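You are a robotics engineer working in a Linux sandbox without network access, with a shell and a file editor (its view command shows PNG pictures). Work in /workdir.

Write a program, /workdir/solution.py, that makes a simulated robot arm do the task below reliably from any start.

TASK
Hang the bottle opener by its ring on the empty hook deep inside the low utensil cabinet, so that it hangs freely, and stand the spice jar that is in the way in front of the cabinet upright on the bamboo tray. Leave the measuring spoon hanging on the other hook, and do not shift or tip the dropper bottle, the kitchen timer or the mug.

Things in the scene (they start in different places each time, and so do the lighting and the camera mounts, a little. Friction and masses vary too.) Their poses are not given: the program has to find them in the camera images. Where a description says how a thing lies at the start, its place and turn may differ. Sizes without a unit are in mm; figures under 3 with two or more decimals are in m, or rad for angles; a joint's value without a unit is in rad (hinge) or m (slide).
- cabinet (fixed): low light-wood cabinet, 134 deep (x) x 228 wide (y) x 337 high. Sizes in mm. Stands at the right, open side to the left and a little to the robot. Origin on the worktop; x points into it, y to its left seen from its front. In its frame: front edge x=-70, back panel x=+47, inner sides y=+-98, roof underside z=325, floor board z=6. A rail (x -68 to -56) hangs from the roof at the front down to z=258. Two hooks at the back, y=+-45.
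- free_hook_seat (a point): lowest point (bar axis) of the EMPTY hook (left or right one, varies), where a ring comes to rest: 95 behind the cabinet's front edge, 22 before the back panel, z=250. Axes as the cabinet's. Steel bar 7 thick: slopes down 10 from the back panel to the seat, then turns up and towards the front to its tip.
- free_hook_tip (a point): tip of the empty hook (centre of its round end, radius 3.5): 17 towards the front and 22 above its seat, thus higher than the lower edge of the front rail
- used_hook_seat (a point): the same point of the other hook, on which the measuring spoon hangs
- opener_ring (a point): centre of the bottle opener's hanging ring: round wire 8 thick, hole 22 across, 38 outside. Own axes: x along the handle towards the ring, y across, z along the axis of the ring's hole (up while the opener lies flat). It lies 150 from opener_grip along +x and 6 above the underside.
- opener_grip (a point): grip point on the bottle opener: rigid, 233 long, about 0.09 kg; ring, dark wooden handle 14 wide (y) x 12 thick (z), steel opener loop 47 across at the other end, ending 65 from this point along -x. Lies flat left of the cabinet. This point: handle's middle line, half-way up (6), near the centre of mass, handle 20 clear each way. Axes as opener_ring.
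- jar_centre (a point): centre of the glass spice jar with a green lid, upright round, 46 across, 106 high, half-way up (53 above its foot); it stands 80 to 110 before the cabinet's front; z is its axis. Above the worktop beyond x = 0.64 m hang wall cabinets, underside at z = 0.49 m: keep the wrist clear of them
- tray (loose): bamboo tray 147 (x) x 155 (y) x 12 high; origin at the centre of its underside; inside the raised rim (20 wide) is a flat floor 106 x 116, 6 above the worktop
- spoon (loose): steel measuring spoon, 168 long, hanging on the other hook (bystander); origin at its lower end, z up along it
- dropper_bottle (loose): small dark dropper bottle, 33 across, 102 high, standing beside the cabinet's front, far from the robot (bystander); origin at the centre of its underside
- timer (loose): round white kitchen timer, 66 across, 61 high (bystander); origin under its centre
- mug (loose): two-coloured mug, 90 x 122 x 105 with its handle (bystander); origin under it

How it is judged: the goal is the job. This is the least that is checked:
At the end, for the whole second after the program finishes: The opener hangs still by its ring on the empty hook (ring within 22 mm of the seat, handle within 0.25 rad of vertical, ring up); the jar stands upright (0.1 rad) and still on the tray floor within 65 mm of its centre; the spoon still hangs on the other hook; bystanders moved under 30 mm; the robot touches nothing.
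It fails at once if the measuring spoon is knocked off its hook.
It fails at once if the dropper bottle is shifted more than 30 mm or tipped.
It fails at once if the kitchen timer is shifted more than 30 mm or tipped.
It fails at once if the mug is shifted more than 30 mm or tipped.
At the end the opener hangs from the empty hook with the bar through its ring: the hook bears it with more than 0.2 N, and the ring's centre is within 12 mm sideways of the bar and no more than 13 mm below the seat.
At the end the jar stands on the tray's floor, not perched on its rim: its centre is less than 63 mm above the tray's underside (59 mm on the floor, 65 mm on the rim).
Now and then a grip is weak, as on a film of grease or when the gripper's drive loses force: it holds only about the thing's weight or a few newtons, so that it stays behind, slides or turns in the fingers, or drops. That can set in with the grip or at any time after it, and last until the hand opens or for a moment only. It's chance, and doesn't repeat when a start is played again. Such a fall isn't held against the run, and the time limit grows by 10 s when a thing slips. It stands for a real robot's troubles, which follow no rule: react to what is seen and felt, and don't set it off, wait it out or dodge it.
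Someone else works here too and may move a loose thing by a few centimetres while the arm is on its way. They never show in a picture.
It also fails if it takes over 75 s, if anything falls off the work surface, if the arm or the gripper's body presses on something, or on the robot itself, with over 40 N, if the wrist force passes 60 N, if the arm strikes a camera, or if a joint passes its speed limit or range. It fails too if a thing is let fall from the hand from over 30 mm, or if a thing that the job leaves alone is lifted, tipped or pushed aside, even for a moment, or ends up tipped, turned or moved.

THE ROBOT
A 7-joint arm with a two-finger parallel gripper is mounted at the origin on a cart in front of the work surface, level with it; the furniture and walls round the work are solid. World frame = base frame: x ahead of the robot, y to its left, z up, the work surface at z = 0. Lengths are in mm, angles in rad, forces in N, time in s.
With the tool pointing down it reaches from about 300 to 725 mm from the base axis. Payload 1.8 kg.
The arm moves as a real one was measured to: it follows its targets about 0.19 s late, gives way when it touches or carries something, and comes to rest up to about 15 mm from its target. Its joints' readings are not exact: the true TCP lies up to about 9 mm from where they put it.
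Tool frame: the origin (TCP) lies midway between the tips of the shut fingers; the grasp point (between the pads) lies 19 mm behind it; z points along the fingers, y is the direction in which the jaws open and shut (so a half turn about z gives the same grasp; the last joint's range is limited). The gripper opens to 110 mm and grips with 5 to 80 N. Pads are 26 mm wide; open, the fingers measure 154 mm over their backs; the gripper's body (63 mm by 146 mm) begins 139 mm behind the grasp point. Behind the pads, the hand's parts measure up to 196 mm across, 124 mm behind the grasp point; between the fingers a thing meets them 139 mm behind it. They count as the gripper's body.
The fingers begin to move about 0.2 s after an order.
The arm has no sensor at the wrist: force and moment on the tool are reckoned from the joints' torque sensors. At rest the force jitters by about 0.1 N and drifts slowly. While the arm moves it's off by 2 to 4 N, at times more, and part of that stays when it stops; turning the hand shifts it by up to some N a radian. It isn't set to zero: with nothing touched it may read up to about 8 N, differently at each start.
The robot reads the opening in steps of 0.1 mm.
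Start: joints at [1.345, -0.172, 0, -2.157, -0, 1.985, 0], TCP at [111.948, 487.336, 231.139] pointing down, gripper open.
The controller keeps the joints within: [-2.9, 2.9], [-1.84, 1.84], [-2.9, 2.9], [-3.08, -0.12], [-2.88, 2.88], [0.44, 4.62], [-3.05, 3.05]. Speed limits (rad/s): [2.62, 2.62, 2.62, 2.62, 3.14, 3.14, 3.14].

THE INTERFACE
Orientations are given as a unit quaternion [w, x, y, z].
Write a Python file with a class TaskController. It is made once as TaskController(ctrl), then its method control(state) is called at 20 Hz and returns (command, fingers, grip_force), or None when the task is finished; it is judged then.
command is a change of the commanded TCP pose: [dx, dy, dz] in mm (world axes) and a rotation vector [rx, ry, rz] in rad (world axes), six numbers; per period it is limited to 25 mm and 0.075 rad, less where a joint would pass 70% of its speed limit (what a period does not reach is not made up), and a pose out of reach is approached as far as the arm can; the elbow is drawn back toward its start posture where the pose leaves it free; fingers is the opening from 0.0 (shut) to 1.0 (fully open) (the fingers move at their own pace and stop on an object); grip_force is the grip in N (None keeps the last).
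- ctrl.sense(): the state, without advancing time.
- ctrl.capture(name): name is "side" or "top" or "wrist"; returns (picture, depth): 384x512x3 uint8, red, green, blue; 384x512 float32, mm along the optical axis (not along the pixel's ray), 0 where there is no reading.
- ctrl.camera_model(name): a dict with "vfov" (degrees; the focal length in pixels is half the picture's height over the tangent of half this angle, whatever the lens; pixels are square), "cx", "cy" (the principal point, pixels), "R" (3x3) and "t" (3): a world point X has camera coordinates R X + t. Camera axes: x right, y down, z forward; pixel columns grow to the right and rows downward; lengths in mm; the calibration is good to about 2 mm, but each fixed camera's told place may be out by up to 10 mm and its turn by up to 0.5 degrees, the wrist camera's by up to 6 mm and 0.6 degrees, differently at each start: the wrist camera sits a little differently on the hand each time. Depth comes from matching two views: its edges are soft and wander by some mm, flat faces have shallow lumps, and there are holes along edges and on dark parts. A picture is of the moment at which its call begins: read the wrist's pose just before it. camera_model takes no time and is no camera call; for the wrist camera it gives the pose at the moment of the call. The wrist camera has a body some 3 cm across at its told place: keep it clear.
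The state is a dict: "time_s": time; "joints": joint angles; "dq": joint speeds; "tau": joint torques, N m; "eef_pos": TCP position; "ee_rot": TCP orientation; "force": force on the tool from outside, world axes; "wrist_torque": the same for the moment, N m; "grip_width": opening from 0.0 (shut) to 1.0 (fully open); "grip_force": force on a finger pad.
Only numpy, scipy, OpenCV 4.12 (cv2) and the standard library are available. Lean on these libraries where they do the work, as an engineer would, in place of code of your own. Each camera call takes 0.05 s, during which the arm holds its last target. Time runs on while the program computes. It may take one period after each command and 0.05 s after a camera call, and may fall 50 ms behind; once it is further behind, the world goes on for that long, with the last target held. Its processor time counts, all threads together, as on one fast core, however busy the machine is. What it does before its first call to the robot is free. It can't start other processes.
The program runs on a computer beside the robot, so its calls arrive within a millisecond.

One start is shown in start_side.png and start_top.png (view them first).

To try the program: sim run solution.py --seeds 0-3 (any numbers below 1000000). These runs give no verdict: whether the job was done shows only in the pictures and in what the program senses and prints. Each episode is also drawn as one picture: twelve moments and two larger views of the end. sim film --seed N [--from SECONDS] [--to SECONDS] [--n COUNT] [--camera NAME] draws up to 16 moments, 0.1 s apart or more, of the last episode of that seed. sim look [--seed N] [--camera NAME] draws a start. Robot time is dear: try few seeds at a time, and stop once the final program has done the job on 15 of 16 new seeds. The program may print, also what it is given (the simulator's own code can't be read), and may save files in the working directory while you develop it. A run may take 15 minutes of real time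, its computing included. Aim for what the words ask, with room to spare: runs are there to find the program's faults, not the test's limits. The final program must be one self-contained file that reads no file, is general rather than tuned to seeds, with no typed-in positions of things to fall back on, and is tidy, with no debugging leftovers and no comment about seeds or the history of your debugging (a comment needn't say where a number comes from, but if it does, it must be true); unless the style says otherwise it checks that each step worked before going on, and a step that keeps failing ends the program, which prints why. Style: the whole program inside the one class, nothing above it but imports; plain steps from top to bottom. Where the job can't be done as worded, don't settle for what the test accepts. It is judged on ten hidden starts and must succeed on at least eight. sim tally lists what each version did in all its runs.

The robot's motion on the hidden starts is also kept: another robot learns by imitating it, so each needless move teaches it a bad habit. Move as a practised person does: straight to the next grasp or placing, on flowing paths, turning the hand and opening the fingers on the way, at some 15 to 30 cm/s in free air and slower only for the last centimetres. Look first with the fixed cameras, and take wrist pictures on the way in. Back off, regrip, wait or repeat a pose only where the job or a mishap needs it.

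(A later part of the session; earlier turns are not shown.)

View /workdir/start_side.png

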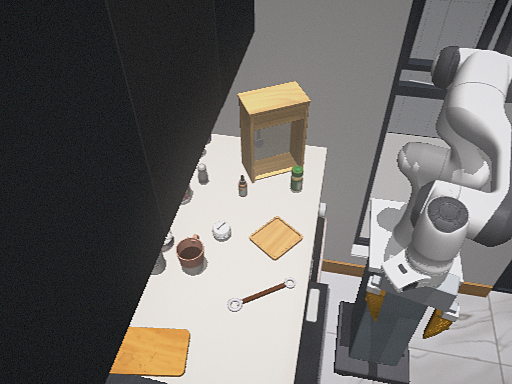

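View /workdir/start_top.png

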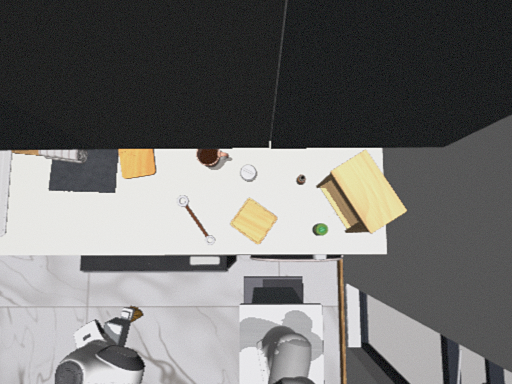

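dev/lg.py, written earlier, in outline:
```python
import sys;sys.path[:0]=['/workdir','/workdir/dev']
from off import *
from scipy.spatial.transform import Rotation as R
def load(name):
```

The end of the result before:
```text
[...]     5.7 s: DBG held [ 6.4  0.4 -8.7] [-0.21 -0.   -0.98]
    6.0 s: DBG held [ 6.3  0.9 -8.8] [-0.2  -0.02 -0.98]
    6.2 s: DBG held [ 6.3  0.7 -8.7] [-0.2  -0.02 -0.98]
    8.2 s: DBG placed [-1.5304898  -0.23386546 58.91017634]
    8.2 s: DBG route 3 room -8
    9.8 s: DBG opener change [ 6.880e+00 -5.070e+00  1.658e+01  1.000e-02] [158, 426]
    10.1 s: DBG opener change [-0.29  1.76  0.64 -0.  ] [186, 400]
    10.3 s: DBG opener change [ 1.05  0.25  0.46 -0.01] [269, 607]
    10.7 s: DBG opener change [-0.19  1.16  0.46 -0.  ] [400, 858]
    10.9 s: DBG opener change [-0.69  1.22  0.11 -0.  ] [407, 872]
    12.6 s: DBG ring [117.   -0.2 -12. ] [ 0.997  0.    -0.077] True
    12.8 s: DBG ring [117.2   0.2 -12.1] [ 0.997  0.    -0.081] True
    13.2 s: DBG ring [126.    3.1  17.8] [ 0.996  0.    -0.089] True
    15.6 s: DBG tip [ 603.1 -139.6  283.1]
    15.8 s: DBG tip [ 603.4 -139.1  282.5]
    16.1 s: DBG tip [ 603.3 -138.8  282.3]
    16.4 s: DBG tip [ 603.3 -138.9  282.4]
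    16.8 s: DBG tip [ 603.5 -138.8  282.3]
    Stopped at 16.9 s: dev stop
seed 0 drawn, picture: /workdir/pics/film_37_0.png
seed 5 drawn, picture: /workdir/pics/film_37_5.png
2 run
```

```bash
cd /workdir; python3 dev/lg.py s 16990458 0 17 3; python3 dev/lg.py d 16990458 10.7 16 8
```

View /workdir/dev/a.png

View /workdir/pics/film_37_5.png

```text
0.15 [112.4 487.8 232. ] e [0. 0. 0.] tr [-0. -0. -0.] F [-0.3 -2.8 -0.7] q7 -0.00 w 109.9 g 0 
0.30 [112.5 487.8 232. ] e [0. 0. 0.] tr [-0. -0. -0.] F [-0.2 -2.8 -0.8] q7 -0.00 w 109.9 g 0 
0.45 [114.  487.4 232. ] e [0.9 0.3 0.1] tr [-0. -0. -0.] F [-0.6 -1.9 -0.1] q7 -0.00 w 90.0 g 0 
0.60 [123.8 482.1 229.6] e [ 2.   3.8 -0.6] tr [-0. -0. -0.] F [-2.2 -1.  -1.3] q7 -0.02 w 84.3 g 0 
0.75 [148.2 463.6 223.5] e [ 4.6  7.1 -2.5] tr [-0. -0.  0.] F [-0.6 -2.1 -0.1] q7 -0.09 w 84.0 g 0 
0.90 [180.8 435.5 217.5] e [ 9.2  7.1 -3.2] tr [-1. -1.  0.] F [ 0.4 -3.6 -1.8] q7 -0.17 w 84.0 g 0 
1.05 [211.6 405.  212.7] e [11.8  5.  -2.7] tr [-1. -1.  0.] F [-0.7 -4.  -1.1] q7 -0.25 w 84.0 g 0 
1.20 [239.4 374.9 208.1] e [11.4  3.3 -2. ] tr [-1. -1.  0.] F [ 1.  -2.1 -1. ] q7 -0.33 w 84.0 g 0 
1.35 [266.3 345.  203.1] e [10.1  1.9 -1.6] tr [-1. -1.  0.] F [-0.8 -2.9 -0.9] q7 -0.41 w 84.0 g 0 
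1.55 [302.  304.5 196.4] e [ 8.3 -0.6 -1.2] tr [-2. -1.  0.] F [-0.2 -2.3 -0.1] q7 -0.52 w 84.0 g 0 
1.70 [325.3 276.2 193. ] e [ 3.4 -0.4  0.7] tr [-2. -1.  0.] F [-1.5 -1.  -1.5] q7 -0.59 w 84.0 g 0 
1.90 [358.7 233.6 188.2] e [-0.8 -4.8  3. ] tr [-2. -1.  0.] F [ 0.5 -3.1  0.2] q7 -0.71 w 84.0 g 0 
2.05 [381.8 205.4 182.2] e [-5.8 -4.4  2.3] tr [-2. -1.  0.] F [ 0.4 -2.2 -1.3] q7 -0.79 w 84.0 g 0 
2.25 [417.2 167.1 174.1] e [-8.  -4.5  1.4] tr [-2. -1.  0.] F [-1.7 -2.6 -0.6] q7 -0.90 w 84.0 g 0 
2.45 [454.5 130.6 167.8] e [-8.4 -2.6  2. ] tr [-1. -0.  0.] F [-0.1 -1.6 -0.2] q7 -1.02 w 84.0 g 0 
2.60 [481.7 101.9 163. ] e [-9.4 -2.5  2.6] tr [-1. -0.  0.] F [-0.4 -2.6 -0.7] q7 -1.10 w 84.0 g 0 
2.80 [518.8  62.4 156.5] e [-25.1  13.2  13. ] tr [ 5. -4. -3.] F [ 0.3 -3.7  0.1] q7 -1.21 w 84.0 g 0 
2.95 [535.5  43.6 148.7] e [-8.3 -5.6  5.2] tr [10. -4. -6.] F [ 0.7 -2.2 -1.2] q7 -1.26 w 84.0 g 0 
3.15 [548.4  36.7 142.3] e [  2.5 -11.6  -3.2] tr [10. -1. -5.] F [-0.8 -3.1 -1.5] q7 -1.29 w 84.0 g 0 
3.35 [560.9  38.4 144.3] e [ 6.1 -5.9 -6.1] tr [ 9.  1. -4.] F [-1.2 -2.7 -0.4] q7 -1.30 w 84.0 g 0 
3.50 [563.2  36.5 140.2] e [ 4.6 -3.7 -2.2] tr [ 8.  1. -3.] F [-0.1 -2.7 -1.9] q7 -1.31 w 84.0 g 0 
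3.70 [566.2  31.7 119.1] e [ 7.6 -3.2  1.3] tr [ 7.  2. -4.] F [ 0.4 -2.8  0. ] q7 -1.32 w 84.0 g 0 
3.85 [566.3  27.9  98.5] e [ 7.8 -3.2 -0.1] tr [ 6.  2. -4.] F [-1.1 -3.3  0.7] q7 -1.32 w 84.0 g 0 
4.00 [565.2  24.   77. ] e [ 6.8 -3.2 -2.3] tr [ 5.  2. -3.] F [ 0.3 -3.6 -0.7] q7 -1.32 w 84.0 g 0 
4.15 [563.5  20.7  60.4] e [ 5.2 -3.3 -2.6] tr [ 4.  3. -3.] F [ 0.6 -3.2 -1.9] q7 -1.32 w 84.0 g 0 
4.30 [562.2  19.8  53. ] e [ 4.1 -2.7 -2.4] tr [ 4.  4. -3.] F [-0.5 -3.2 -1.1] q7 -1.32 w 84.0 g 0 
4.45 [562.3  20.9  52. ] e [ 4.2 -1.5 -2.5] tr [ 4.  4. -3.] F [ 0.5 -2.7  0.7] q7 -1.32 w 84.0 g 0 
4.60 [562.6  22.   51.3] e [ 4.5 -0.4 -3.2] tr [ 4.  4. -3.] F [ 0.4 -4.7  2.4] q7 -1.32 w 43.0 g 40 
4.80 [562.9  22.4  51.4] e [ 4.7  0.  -3.1] tr [ 2.  3. -2.] F [ 1.1 -4.2  1.2] q7 -1.32 w 43.0 g 40 
4.95 [562.9  22.8  51.5] e [ 4.8  0.5 -3. ] tr [ 1.  3. -1.] F [ 0.5 -3.8 -0.6] q7 -1.32 w 43.0 g 40 
5.10 [563.8  24.7  53.4] e [ 5.6  2.3 -4.6] tr [-0.  3.  0.] F [ 0.6 -2.6 -2.5] q7 -1.32 w 43.0 g 40 
5.35 [567.4  28.5  71.3] e [ 9.3  6.1 -8.3] tr [-2.  2.  2.] F [ 0.8 -3.3 -3. ] q7 -1.32 w 43.0 g 40 
5.50 [566.8  28.8  81.7] e [ 8.7  6.4 -5.8] tr [-4.  0.  3.] F [ 1.3 -4.7 -3.2] q7 -1.32 w 43.0 g 40 
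5.70 [558.   34.8  86.3] e [ 1.9  6.3 -2.5] tr [-5.  0.  4.] F [ 2.5 -4.9 -2.2] q7 -1.26 w 43.0 g 40 
5.85 [547.4  51.7  87.4] e [-2.2  1.5 -4.1] tr [-5. -0.  4.] F [ 2.2 -5.5 -1.7] q7 -1.13 w 43.0 g 40 
6.05 [529.4  95.9  91.9] e [-4.6  0.7  0.6] tr [-5. -0.  4.] F [ 4.1 -3.2 -2.1] q7 -0.84 w 43.0 g 40 
6.25 [514.5 134.3  89.1] e [-3.7  0.5  3.9] tr [-4. -0.  4.] F [ 2.  -1.2 -3. ] q7 -0.61 w 43.0 g 40 
6.40 [511.2 142.5  85.3] e [-2.6 -0.8  1.7] tr [-4.  0.  3.] F [ 2.1 -1.5 -2. ] q7 -0.54 w 43.0 g 40 
6.55 [510.7 140.4  83.7] e [-2.4 -2.  -0.1] tr [-3.  1.  3.] F [ 2.8 -1.7 -1.2] q7 -0.52 w 43.0 g 40 
6.70 [510.1 137.5  82.3] e [-0.2 -3.2 -0.4] tr [-3.  1.  3.] F [ 3.8 -3.  -1. ] q7 -0.51 w 43.0 g 40 
6.85 [508.5 135.4  78.2] e [ 1.3 -3.7  1.2] tr [-3.  2.  3.] F [ 3.3 -2.7 -1.7] q7 -0.51 w 43.0 g 40 
7.00 [504.8 134.4  70.5] e [-1.6 -4.3  3.3] tr [-3.  3.  2.] F [ 2.4 -1.8 -2.2] q7 -0.50 w 43.0 g 40 
7.15 [501.5 134.6  62.8] e [-5.  -4.2  3.6] tr [-1.  4.  1.] F [ 2.5 -3.5 -2.4] q7 -0.50 w 43.0 g 40 
7.30 [502.  136.   58.4] e [-4.4 -2.8  2.3] tr [ 0.  5. -0.] F [ 1.4 -3.7 -2.7] q7 -0.50 w 43.0 g 40 
7.45 [504.3 137.6  57.4] e [-2.2 -1.2  1.5] tr [ 1.  6. -0.] F [ 0.7 -3.6 -2.2] q7 -0.50 w 43.0 g 40 
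7.60 [506.  138.6  57.4] e [-0.4 -0.2  1.5] tr [ 1.  6. -0.] F [ 1.7 -2.7 -2.7] q7 -0.50 w 43.0 g 40 
7.75 [506.3 138.8  57.3] e [-0.1  0.1  1.4] tr [ 1.  6. -0.] F [ 1.4 -3.1 -1.6] q7 -0.50 w 72.7 g 0 
7.90 [506.4 139.1  57.2] e [-0.1  0.4  1.3] tr [ 1.  6. -1.] F [ 1.1 -3.1 -1.7] q7 -0.50 w 75.9 g 0 
8.05 [506.8 139.8  57.5] e [0.3 0.9 0.7] tr [ 1.  5. -1.] F [ 1.2 -3.3 -2.3] q7 -0.50 w 76.0 g 0 
8.25 [514.7 145.5  72.2] e [ 5.5  3.4 -5.3] tr [ 0.  5. -1.] F [ 2.2 -1.8 -2.7] q7 -0.50 w 76.0 g 0 
8.40 [519.6 150.6 102. ] e [  6.    3.1 -10. ] tr [ 0.  5. -0.] F [ 3.4 -1.7 -2.7] q7 -0.50 w 76.0 g 0 
8.55 [524.3 157.3 135.4] e [ 7.4  4.1 -3.9] tr [-0.  5. -0.] F [ 3.2 -2.3  0.1] q7 -0.46 w 52.1 g 0 
8.70 [523.5 167.8 149.2] e [7.7 4.9 1.5] tr [-1.  5. -0.] F [ 3.6 -4.4  1. ] q7 -0.36 w 50.1 g 0 
8.85 [517.8 181.8 147.9] e [6.  3.1 1.5] tr [-1.  5. -0.] F [ 3.1 -4.9 -0.5] q7 -0.21 w 50.0 g 0 
9.00 [510.6 198.  144.6] e [2.9 1.5 0.1] tr [-1.  5. -0.] F [ 3.6 -3.9 -1.2] q7 -0.03 w 50.0 g 0 
9.15 [503.4 214.8 142.9] e [-0.4  0.5  0.2] tr [-1.  5. -0.] F [ 4.8 -4.   0.9] q7 0.16 w 50.0 g 0 
9.30 [500.1 232.5 143. ] e [-0.2  0.7  2.1] tr [-1.  5. -0.] F [ 4.2 -5.3  0.1] q7 0.36 w 50.0 g 0 
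9.45 [499.7 250.9 141.3] e [2.6 1.7 2.3] tr [-1.  5. -0.] F [ 5.1 -5.9 -1. ] q7 0.55 w 50.0 g 0 
9.60 [498.5 268.8 137.2] e [ 4.4  2.4 -0.1] tr [-1.  5. -0.] F [ 4.8 -6.8 -0.2] q7 0.76 w 50.0 g 0 
9.80 [496.2 291.9 131.3] e [ 6.   3.2 -3.6] tr [-1.  4. -0.] F [ 5.  -6.  -1.4] q7 1.03 w 50.0 g 0 
9.95 [493.  307.2 129.1] e [ 5.7  2.2 -4. ] tr [-1.  4. -0.] F [ 5.5 -7.7 -2.1] q7 1.22 w 50.0 g 0 
10.15 [489.  329.2 130.6] e [ 4.5  3.8 -3.3] tr [-1.  4.  0.] F [ 4.9 -8.5 -2.4] q7 1.50 w 50.0 g 0 
10.35 [484.9 349.8 138.2] e [ 0.8  6.5 -3.3] tr [-2.  4.  0.] F [ 3.5 -8.6 -0.8] q7 1.79 w 50.0 g 0 
10.50 [480.6 364.8 141.7] e [-1.2  6.5 -1.9] tr [-2.  4.  0.] F [ 4.  -7.7 -1.7] q7 2.00 w 50.0 g 0 
10.70 [473.8 382.1 138.8] e [-3.4  5.1  1.2] tr [-1.  4.  0.] F [ 3.1 -9.1  0.5] q7 2.30 w 50.0 g 0 
10.85 [471.  388.5 125.4] e [-5.1  5.6  4.2] tr [-1.  3. -0.] F [ 1.5 -7.9  2.6] q7 2.40 w 50.0 g 0 
11.05 [472.  386.4  89.9] e [-4.3  2.5  1.5] tr [-1.  3. -0.] F [ 3.1 -8.8  0.5] q7 2.43 w 50.0 g 0 
11.20 [473.5 384.7  62.5] e [-2.7  0.2 -0.6] tr [-0.  3. -0.] F [ 3.3 -8.9  0.3] q7 2.43 w 50.0 g 0 
11.35 [473.5 383.7  37.5] e [-2.4 -1.3 -1.7] tr [-0.  3.  0.] F [ 3.2 -8.1 -2.6] q7 2.43 w 50.0 g 0 
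11.50 [472.9 384.3  21.9] e [-2.7 -1.4 -2.4] tr [1. 3. 1.] F [ 1.2 -9.  -1.2] q7 2.43 w 50.0 g 0 
11.65 [472.8 385.2  15.7] e [-2.7 -0.7 -2. ] tr [1. 4. 1.] F [ 2.2 -7.9  0.2] q7 2.43 w 50.0 g 0 
11.80 [473.5 386.2  13.6] e [-2.   0.3  1.5] tr [2. 4. 1.] F [ 0.4 -8.7 -0. ] q7 2.43 w 50.0 g 0 
11.95 [474.1 386.6  11.8] e [-1.4  0.6  3.5] tr [2. 4. 0.] F [ 1.  -8.3 -0.8] q7 2.43 w 50.0 g 0 
12.10 [474.3 386.6  10.4] e [-1.1  0.7  3. ] tr [ 3.  3. -0.] F [ 1.7 -8.3 -0.3] q7 2.43 w 50.0 g 0 
12.25 [474.5 386.6   9.5] e [-1.   0.7  2.1] tr [ 3.  3. -0.] F [ 2.1 -8.4 -0.3] q7 2.43 w 50.0 g 0 
12.40 [474.5 386.7   9.3] e [-1.   0.7  1.9] tr [ 3.  3. -0.] F [ 2.1 -8.7 -0.7] q7 2.43 w 10.4 g 70 
12.65 [474.6 386.8   9.2] e [-0.9  0.8  1.9] tr [ 3.  3. -1.] F [ 1.8 -9.1 -0.2] q7 2.43 w 12.1 g 7 [-404.  -150.8   11.6]
12.85 [475.3 387.1  10.2] e [-0.2  1.2 -0.3] tr [ 3.  3. -1.] F [ 1.3 -8.9 -1.7] q7 2.43 w 13.3 g 3 [-404.3 -149.7   12.5]
13.00 [479.6 390.1  21.1] e [ 4.1  4.1 -8.3] tr [ 3.  3. -1.] F [ 1.6 -9.3 -4.7] q7 2.43 w 4.7 g 0 [-407.1 -145.1   22.3]
13.20 [482.6 393.5  70. ] e [ 7.2  7.5 -8.9] tr [ 3.  3. -1.] F [ 3.6 -7.5 -1.8] q7 2.44 w 0.4 g 0 [-410.4 -141.7   71.1]
13.35 [483.2 387.8 112.6] e [ 5.5  5.3 -3.9] tr [ 3.  2. -0.] F [ 1.1 -8.3 -0.7] q7 2.44 w 0.4 g 0 [-404.5 -139.9  115.6]
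13.55 [493.  358.2 151.7] e [-0.4  1.2  4.8] tr [ 2.  2. -0.] F [ 2.1 -6.4  0.2] q7 2.44 w 0.4 g 0 [-375.  -128.1  164.2]
13.75 [511.5 309.6 165.3] e [-6.  -5.5  7.4] tr [ 3.  2. -1.] F [ 3.4 -7.4  0.9] q7 2.41 w 0.4 g 0 [-328.3 -104.9  194. ]
13.90 [529.4 278.2 165.4] e [-5.  -3.6  3.5] tr [ 3.  3. -1.] F [ 2.5 -6.1  0.7] q7 2.38 w 0.4 g 0 [-299.5  -83.2  204.8]
14.10 [552.3 230.  161.1] e [-2.7 -4.9 -1.7] tr [ 3.  3. -1.] F [ 2.2 -4.   0.1] q7 2.33 w 0.4 g 0 [-257.5  -54.   216.5]
14.25 [568.  195.6 156.3] e [-1.2 -1.5 -4.2] tr [ 3.  3. -1.] F [ 2.8 -3.5 -0.2] q7 2.30 w 0.4 g 0 [-228.6  -34.3  221.7]
14.45 [586.4 147.8 147.2] e [ 0.6  1.1 -7.3] tr [ 3.  3. -0.] F [ 2.5 -4.1 -1.2] q7 2.26 w 0.4 g 0 [-189.1  -11.9  223.8]
14.65 [594.3 126.3 142.7] e [ 1.4  3.4 -8.5] tr [2. 2. 2.] F [ 3.3 -3.6 -1.3] q7 2.25 w 0.4 g 0 [-171.9   -2.1  224. ]
14.80 [595.3 124.7 143.6] e [ 2.1  2.9 -7.4] tr [2. 1. 4.] F [ 1.9 -4.6  0. ] q7 2.24 w 0.4 g 0 [-170.9   -0.4  225.7]
15.00 [594.4 124.5 147.3] e [ 1.2  2.7 -3.6] tr [1. 0. 6.] F [ 1.7 -4.6  0.3] q7 2.24 w 0.4 g 0 [-171.8   -0.1  230.4]
15.15 [594.2 120.3 149.9] e [1.  1.6 0.1] tr [ 1. -0.  6.] F [ 2.4 -3.  -0.6] q7 2.24 w 0.4 g 0 [-169.     0.1  234.5]
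15.35 [596.1 103.3 147.7] e [2.9 1.6 3.9] tr [ 1. -0.  6.] F [ 3.8 -2.5 -1.2] q7 2.24 w 0.4 g 0 [-156.4    2.8  236.3]
15.55 [596.3  76.7 138.2] e [ 3.1 -0.6  2.4] tr [ 1. -0.  6.] F [ 3.3 -2.6 -0.5] q7 2.24 w 0.4 g 0 [-138.4   -3.9  223.1]
15.70 [595.2  58.4 130.5] e [ 2.  -0.3  0.5] tr [ 1. -0.  6.] F [ 2.  -4.  -1.2] q7 2.25 w 0.4 g 0 [-125.3   -4.9  218.9]
15.90 [594.2  41.9 124.6] e [ 1.   0.3 -0.5] tr [ 0. -0.  6.] F [ 1.8 -2.3 -1.6] q7 2.27 w 0.4 g 0 [-113.2   -6.1  216.5]
16.05 [594.3  39.2 123.9] e [ 1.1  0.6 -0.3] tr [ 0. -1.  6.] F [ 2.3 -2.6 -1.3] q7 2.28 w 0.4 g 0 [-111.6   -6.3  216.5]
16.25 [595.   40.  125.4] e [1.8 1.5 1.2] tr [-1. -1.  5.] F [ 3.  -3.4 -2.1] q7 2.28 w 0.4 g 0 [-112.5   -6.4  218.4]
16.45 [594.8  40.1 125.8] e [1.6 1.6 1.6] tr [-1. -1.  5.] F [ 3.6 -3.4 -1.8] q7 2.29 w 0.4 g 0 [-112.9   -7.1  218.9]
16.60 [594.3  39.2 125.7] e [1.  0.7 1.5] tr [-1. -2.  4.] F [ 4.5 -2.7 -1.3] q7 2.29 w 0.4 g 0 [-112.3   -7.9  218.9]
16.80 [593.5  38.1 125.5] e [ 0.3 -0.4  1.3] tr [-2. -2.  4.] F [ 3.4 -3.2 -0.3] q7 2.29 w 0.4 g 0 [-111.3   -8.8  218.9]
16.95 [593.2  37.7 125.4] e [-0.  -0.8  1.2] tr [-2. -2.  4.] F [ 2.9 -2.9  0.1] q7 2.29 w 0.4 g 0 [-111.    -9.2  218.9]
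```

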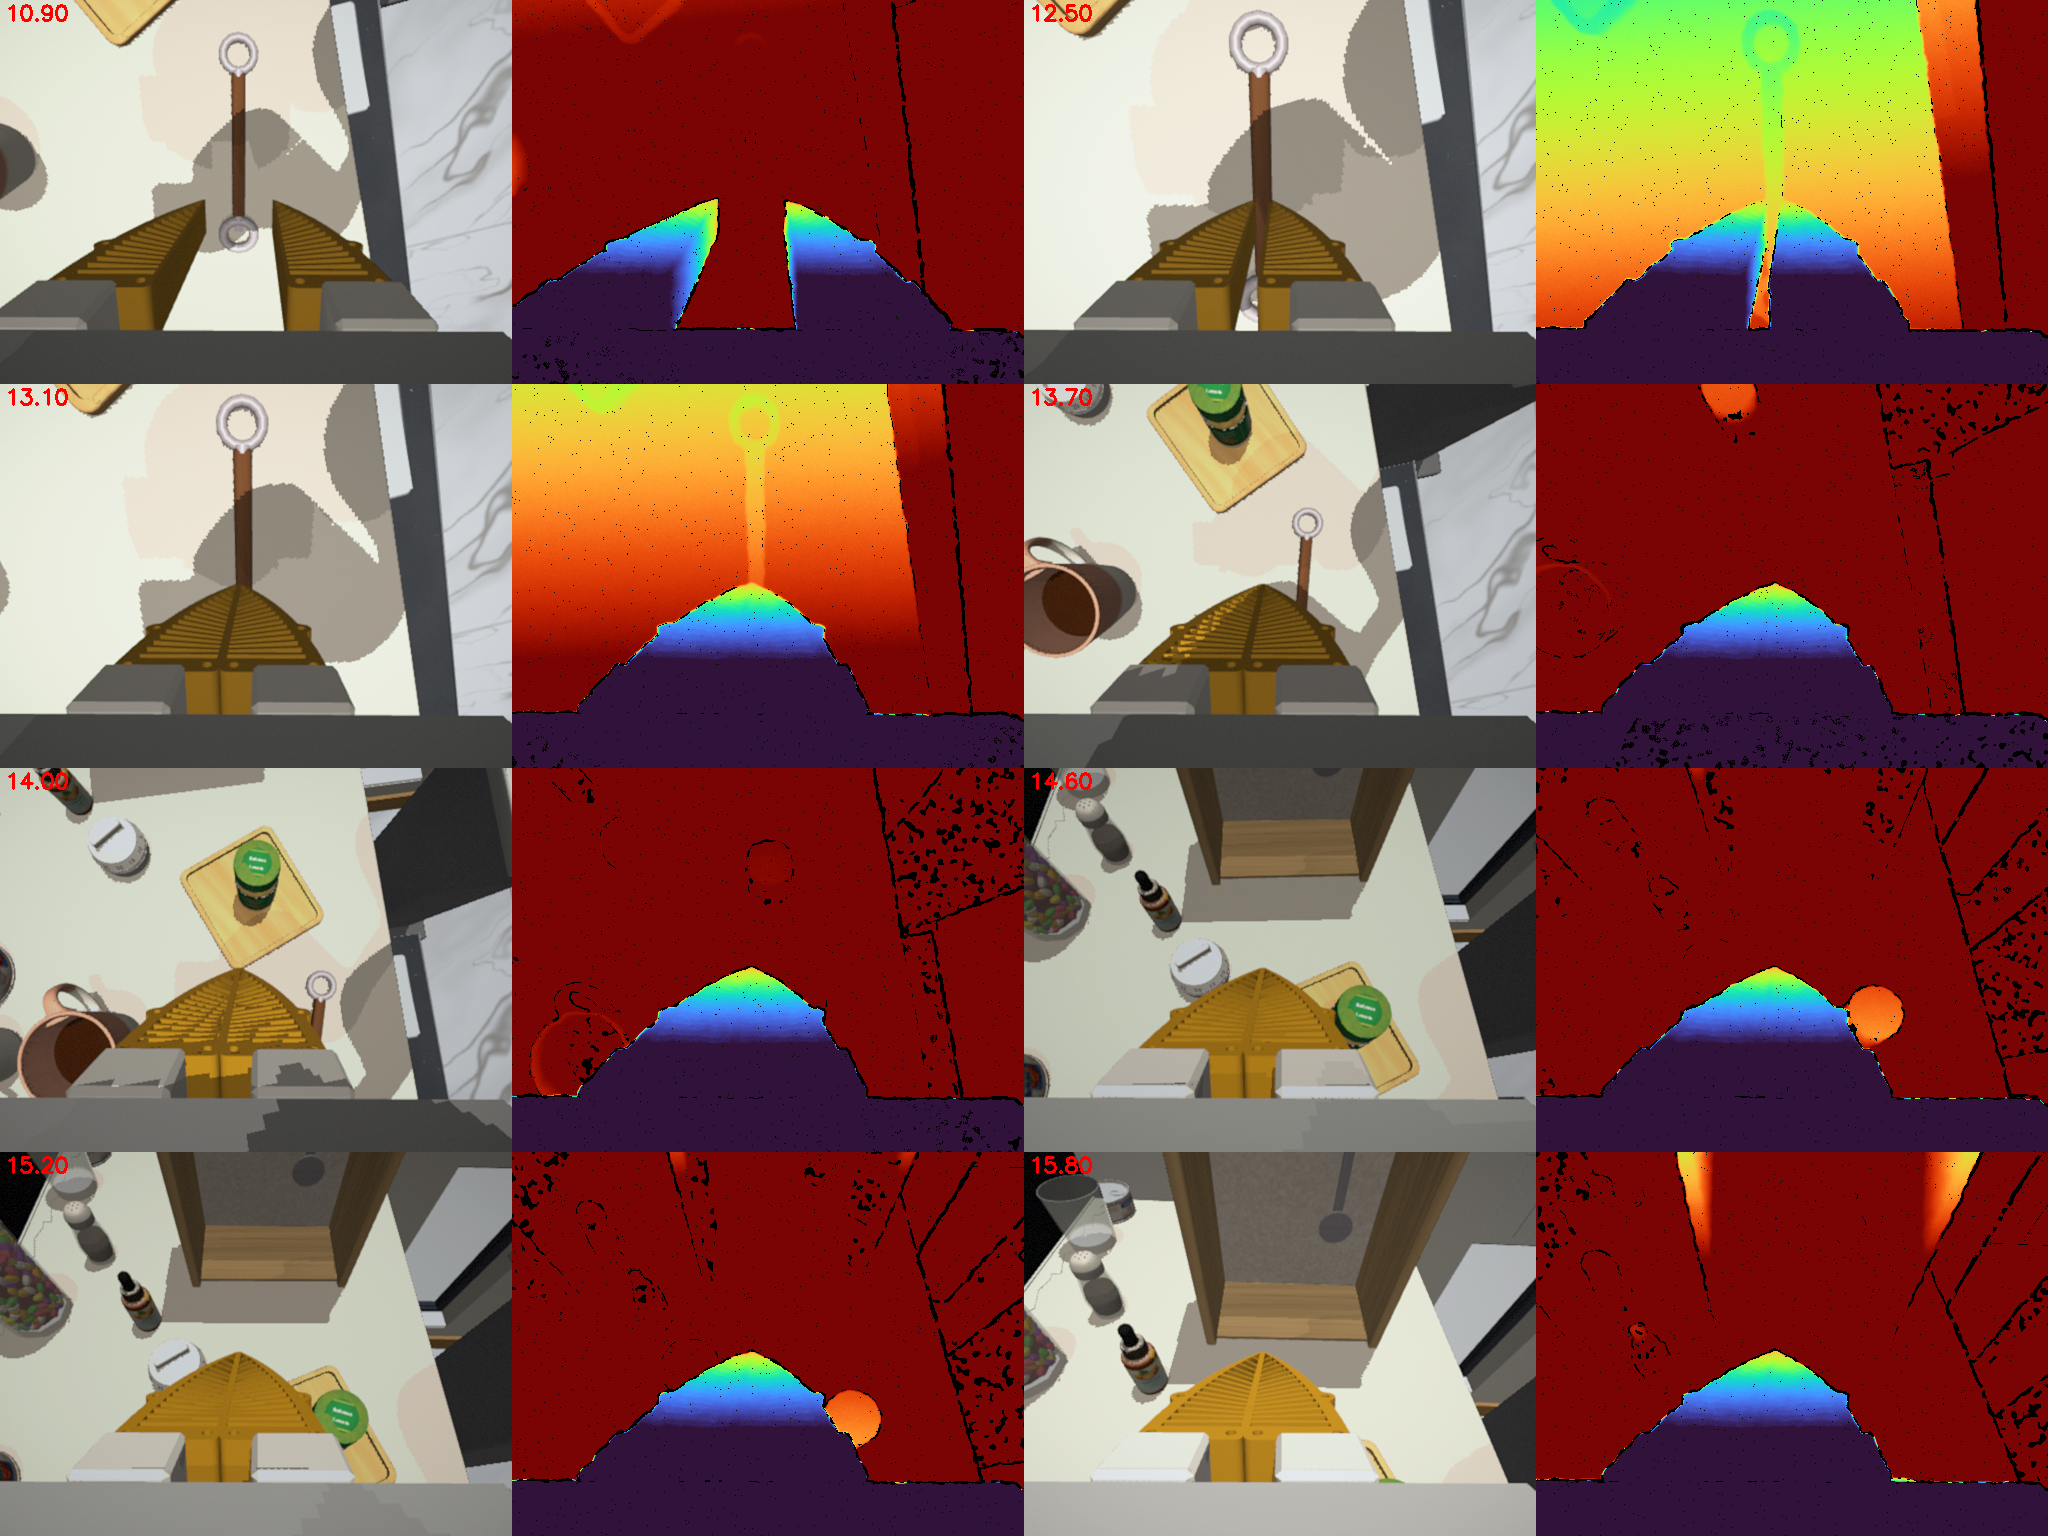

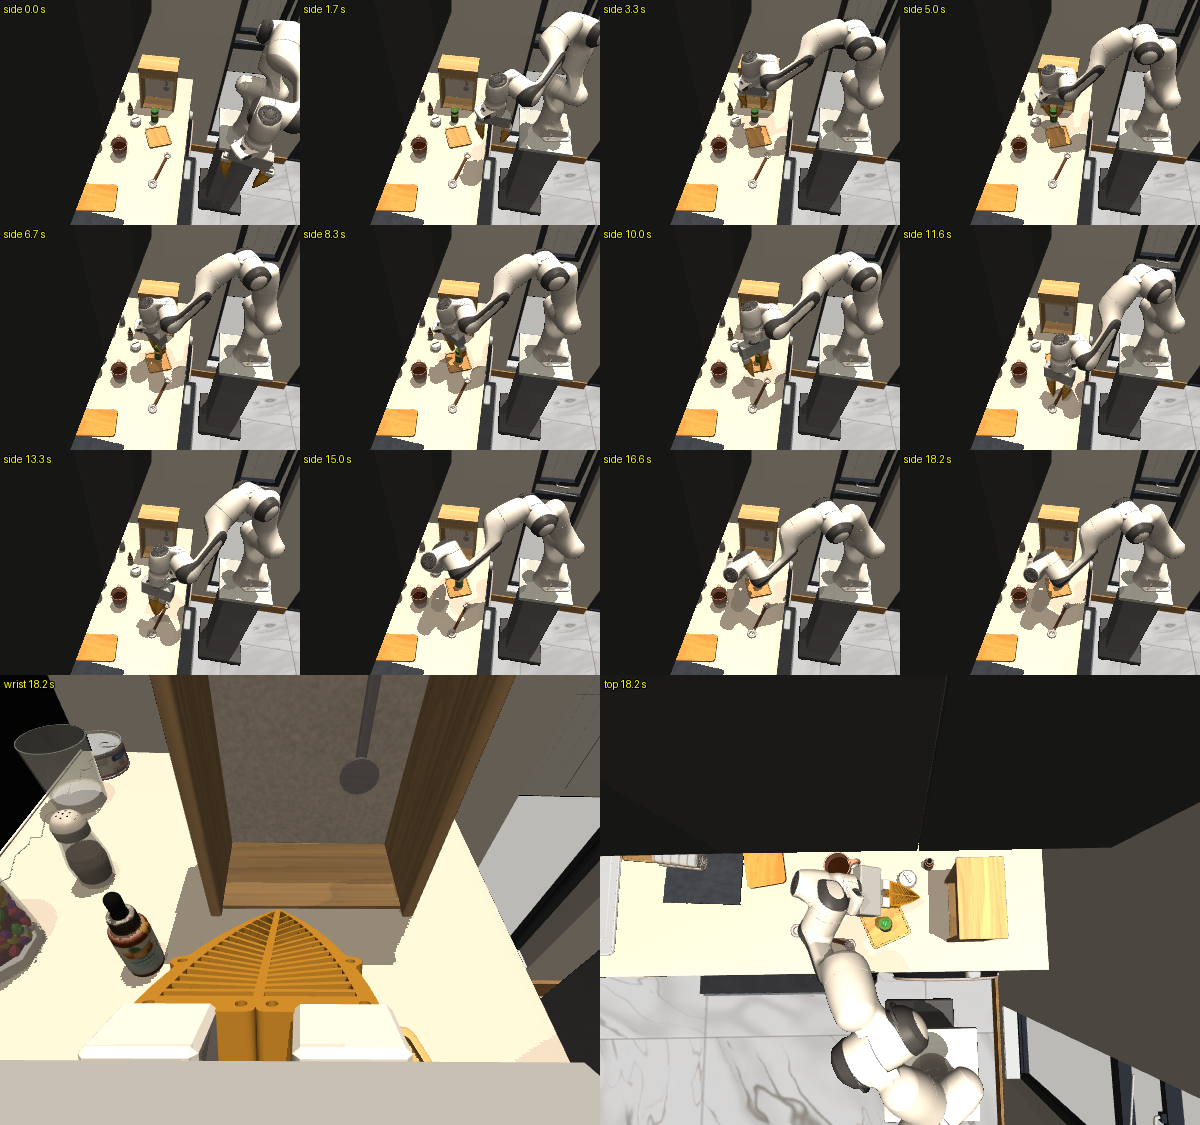

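```bash
cd /workdir; python3 - <<'E'
import sys;sys.path.insert(0,'dev')
from lg import *
for n in('16990458','16990173'):
    S,P=load(n);last=None
    for s in S:
        j=s[4]['jar'].centre
        if s[0]['time_s']<5 and (last is None or abs(j-last).max()>0): print('%.2f'%s[0]['time_s'],j,s[0]['eef_pos']);last=j
    print([round(p[1]['time_s'],2) for p in P][:14])
    print(np.diff([s[0]['time_s'] for s in S]).round(2).max())
E
python3 dev/lg.py p 16990458 1 3.7 8; cp dev/a.png dev/b.png;  python3 dev/lg.py p 16990173 1 9.8 16;
```

View /workdir/dev/b.png

View /workdir/dev/a.png

```text
0.15 [547.06   31.407  51.596] [112.448 487.79  232.015]
2.75 [559.491  27.247  60.008] [510.327  71.864 158.418]
3.05 [558.502  27.169  59.636] [542.382  37.914 144.051]
3.35 [558.36   27.034  59.214] [560.868  38.412 144.349]
3.65 [558.062  27.276  59.005] [565.755  33.07  125.742]
4.70 [563.521  30.28   58.698] [562.854  22.394  51.405]
[0.0, 0.05, 0.1, 1.5, 1.8, 2.1, 2.4, 2.7, 3.0, 3.3, 3.6, 4.65, 5.25, 5.3]
0.15
0.15 [506.802 -36.146  50.89 ] [112.445 487.805 232.029]
2.80 [512.876 -43.348  60.567] [465.973  18.897 157.355]
3.10 [511.194 -43.438  59.445] [497.547 -26.377 144.017]
3.40 [510.032 -44.11   59.229] [511.575 -34.618 144.538]
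3.70 [509.83  -43.496  58.888] [517.65  -40.417 126.238]
4.75 [512.629 -39.805  58.309] [514.769 -51.053  51.931]
[0.0, 0.05, 0.1, 1.55, 1.85, 2.15, 2.45, 2.75, 3.05, 3.35, 3.65, 4.7, 5.3, 5.35]
0.15
```

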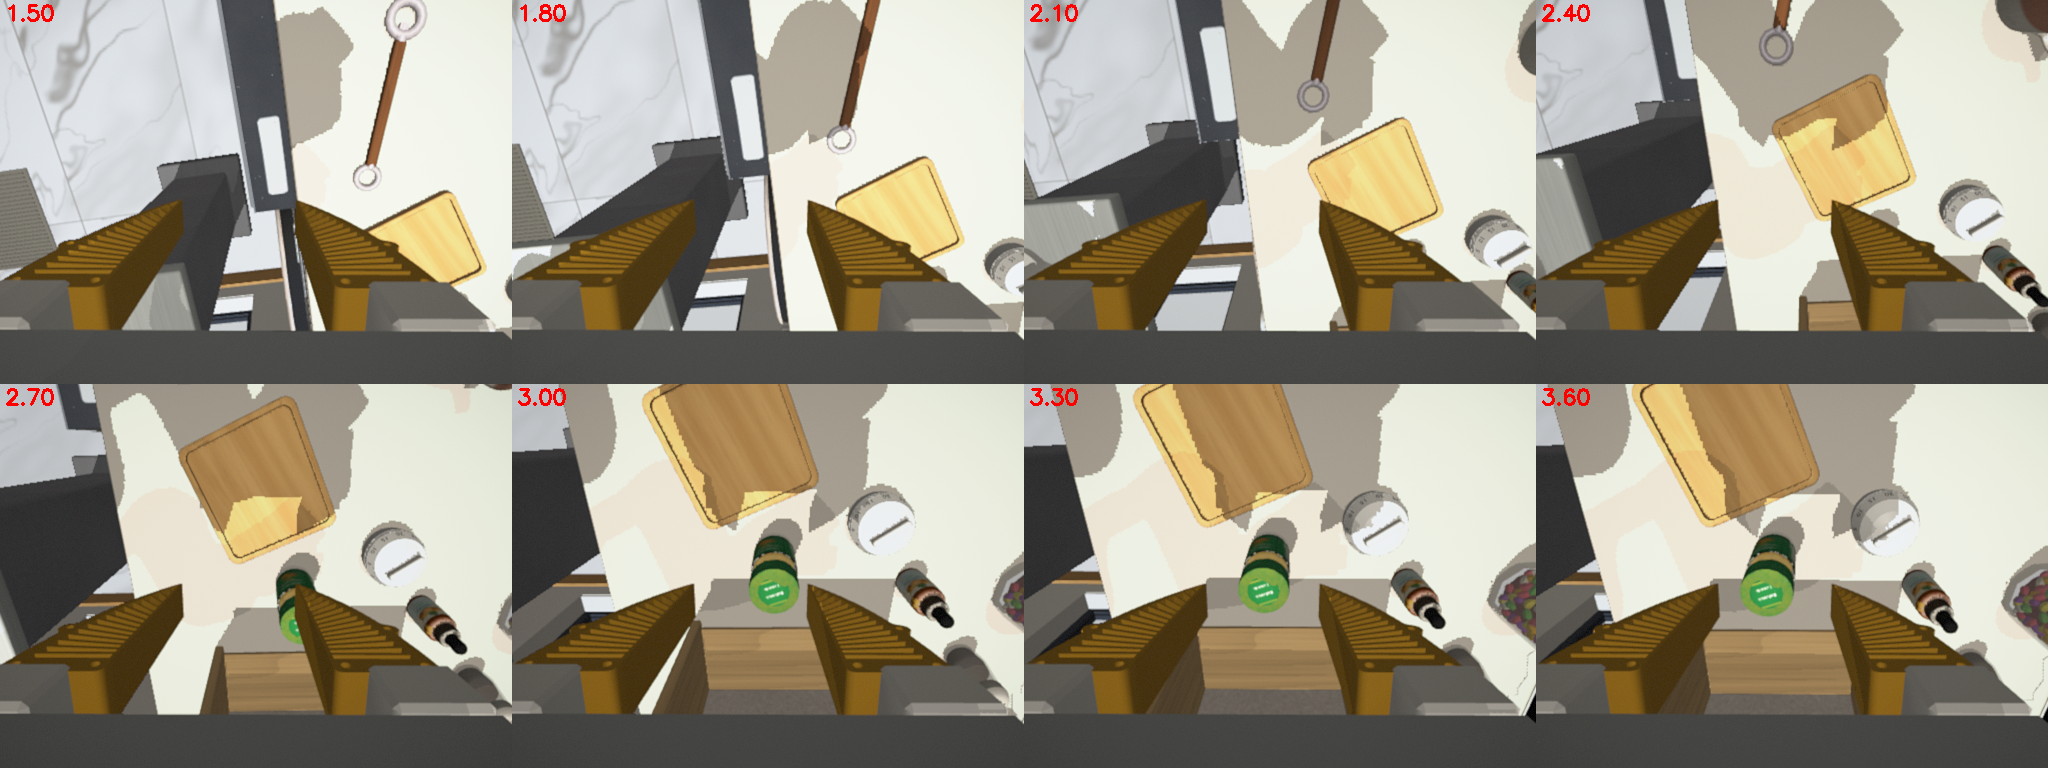

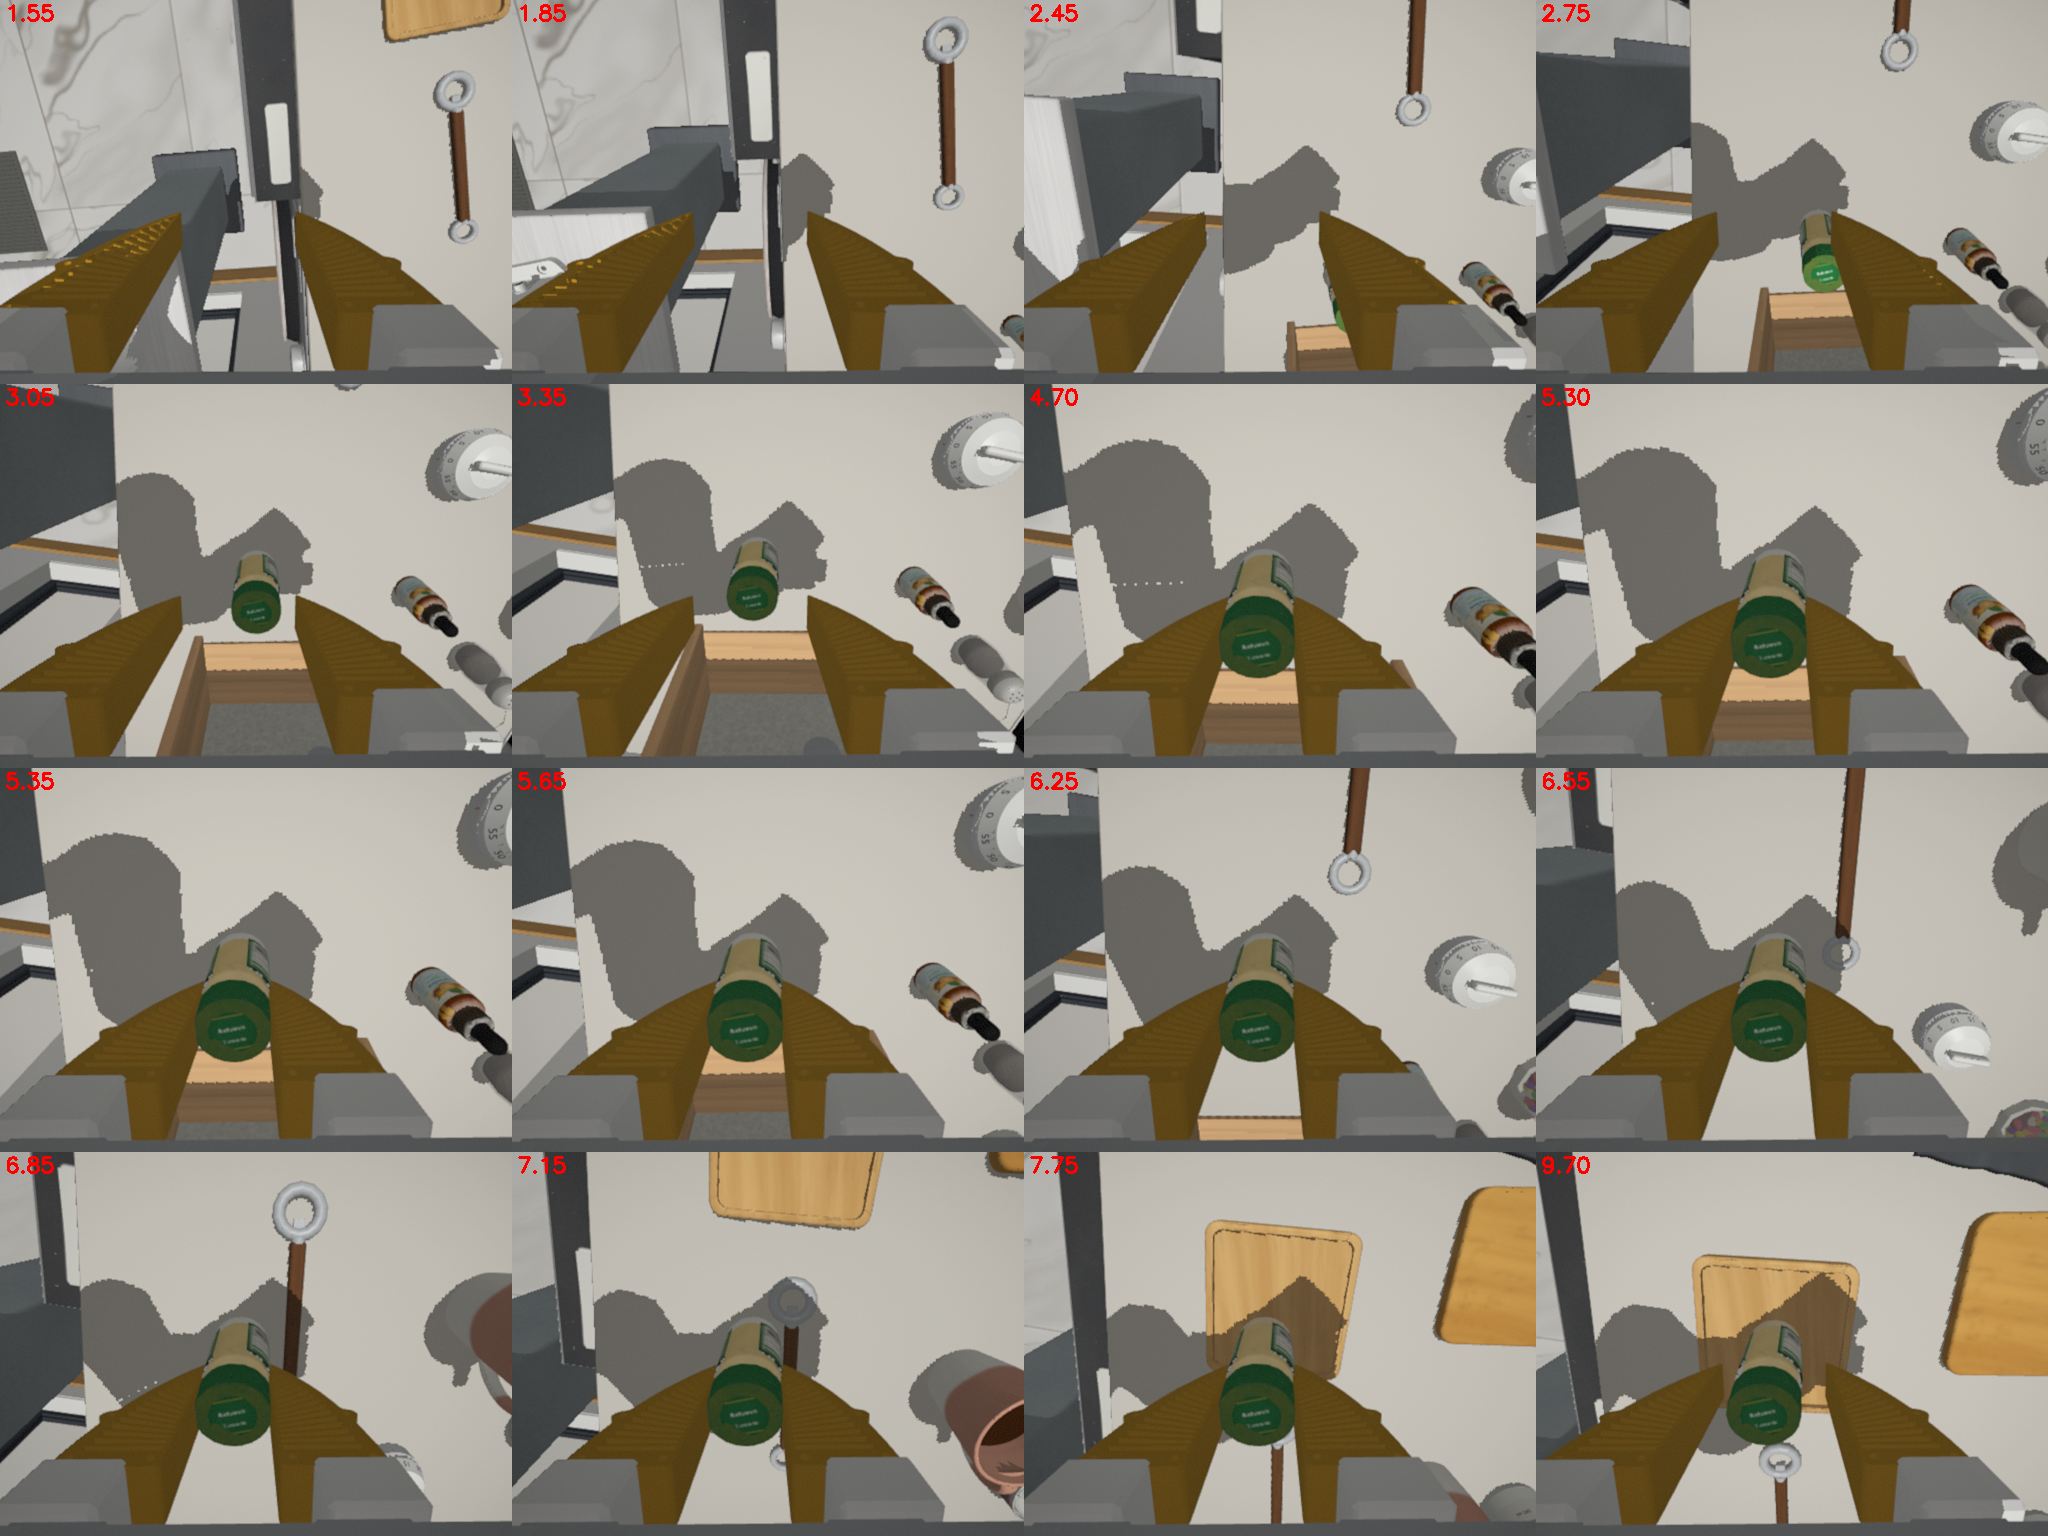

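```bash
cd /workdir; python3 - <<'E'
import sys;sys.path.insert(0,'dev')
from lg import *
S,P=load('16990173');print(S[-8][0]['joints'],S[-8][0]['eef_pos'])
bar=np.vstack([np.linspace([47,0,260],[25,0,250],30),np.linspace([25,0,250],[8,0,272],40)])
def clr(x,z,a,y=0):
    h=np.array([np.sin(a),0,np.cos(a)]);n=np.array([np.cos(a),0,-np.sin(a)]);d=bar-[x,y,z]
    c=np.hypot(np.hypot(d@h,d[:,1])-15,d@n).min()-7.5
    return min(c,47-(x+15*np.sin(a)+4))
for a in(.47,.3,.15,0):
    print('tilt',a)
    for x in(0,4,8,12,16,20,24,28):
        zs=np.arange(244,282) ;zs=zs[zs>np.interp(x,[0,8,25],[270,264,244])];zs=zs[zs<np.interp(x,[0,8,25],[286,282,260])];c=[clr(x,z,a) for z in zs];print('  ',x,zs[np.argmax(c)],round(max(c),1),end='')
    print()
print([(x,max(z for z in np.arange(236,250,.25) if clr(x,z,0)<0)) for x in(21,23,25,26,27,29)])
E
```

```text
[ 0.823  0.798  0.013 -1.19  -0.174  1.851 -0.834] [515.868 489.871  60.962]
tilt 0.47
   0 276 9.9   4 274 8.0   8 271 6.6   12 267 5.9   16 262 5.8   20 256 5.8   24 253 5.0   28 253 3.4
tilt 0.3
   0 275 9.3   4 273 7.3   8 270 5.6   12 267 4.7   16 262 4.6   20 256 4.5   24 252 5.2   28 252 4.3
tilt 0.15
   0 273 9.1   4 272 6.5   8 270 4.6   12 266 3.3   16 262 3.1   20 257 3.2   24 253 4.4   28 252 5.4
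tilt 0
   0 271 8.6   4 270 6.1   8 269 3.5   12 266 2.2   16 262 1.5   20 257 1.9   24 254 3.3   28 252 5.3
[(21, np.float64(249.75)), (23, np.float64(249.75)), (25, np.float64(247.25)), (26, np.float64(245.75)), (27, np.float64(244.5)), (29, np.float64(245.0))]
```

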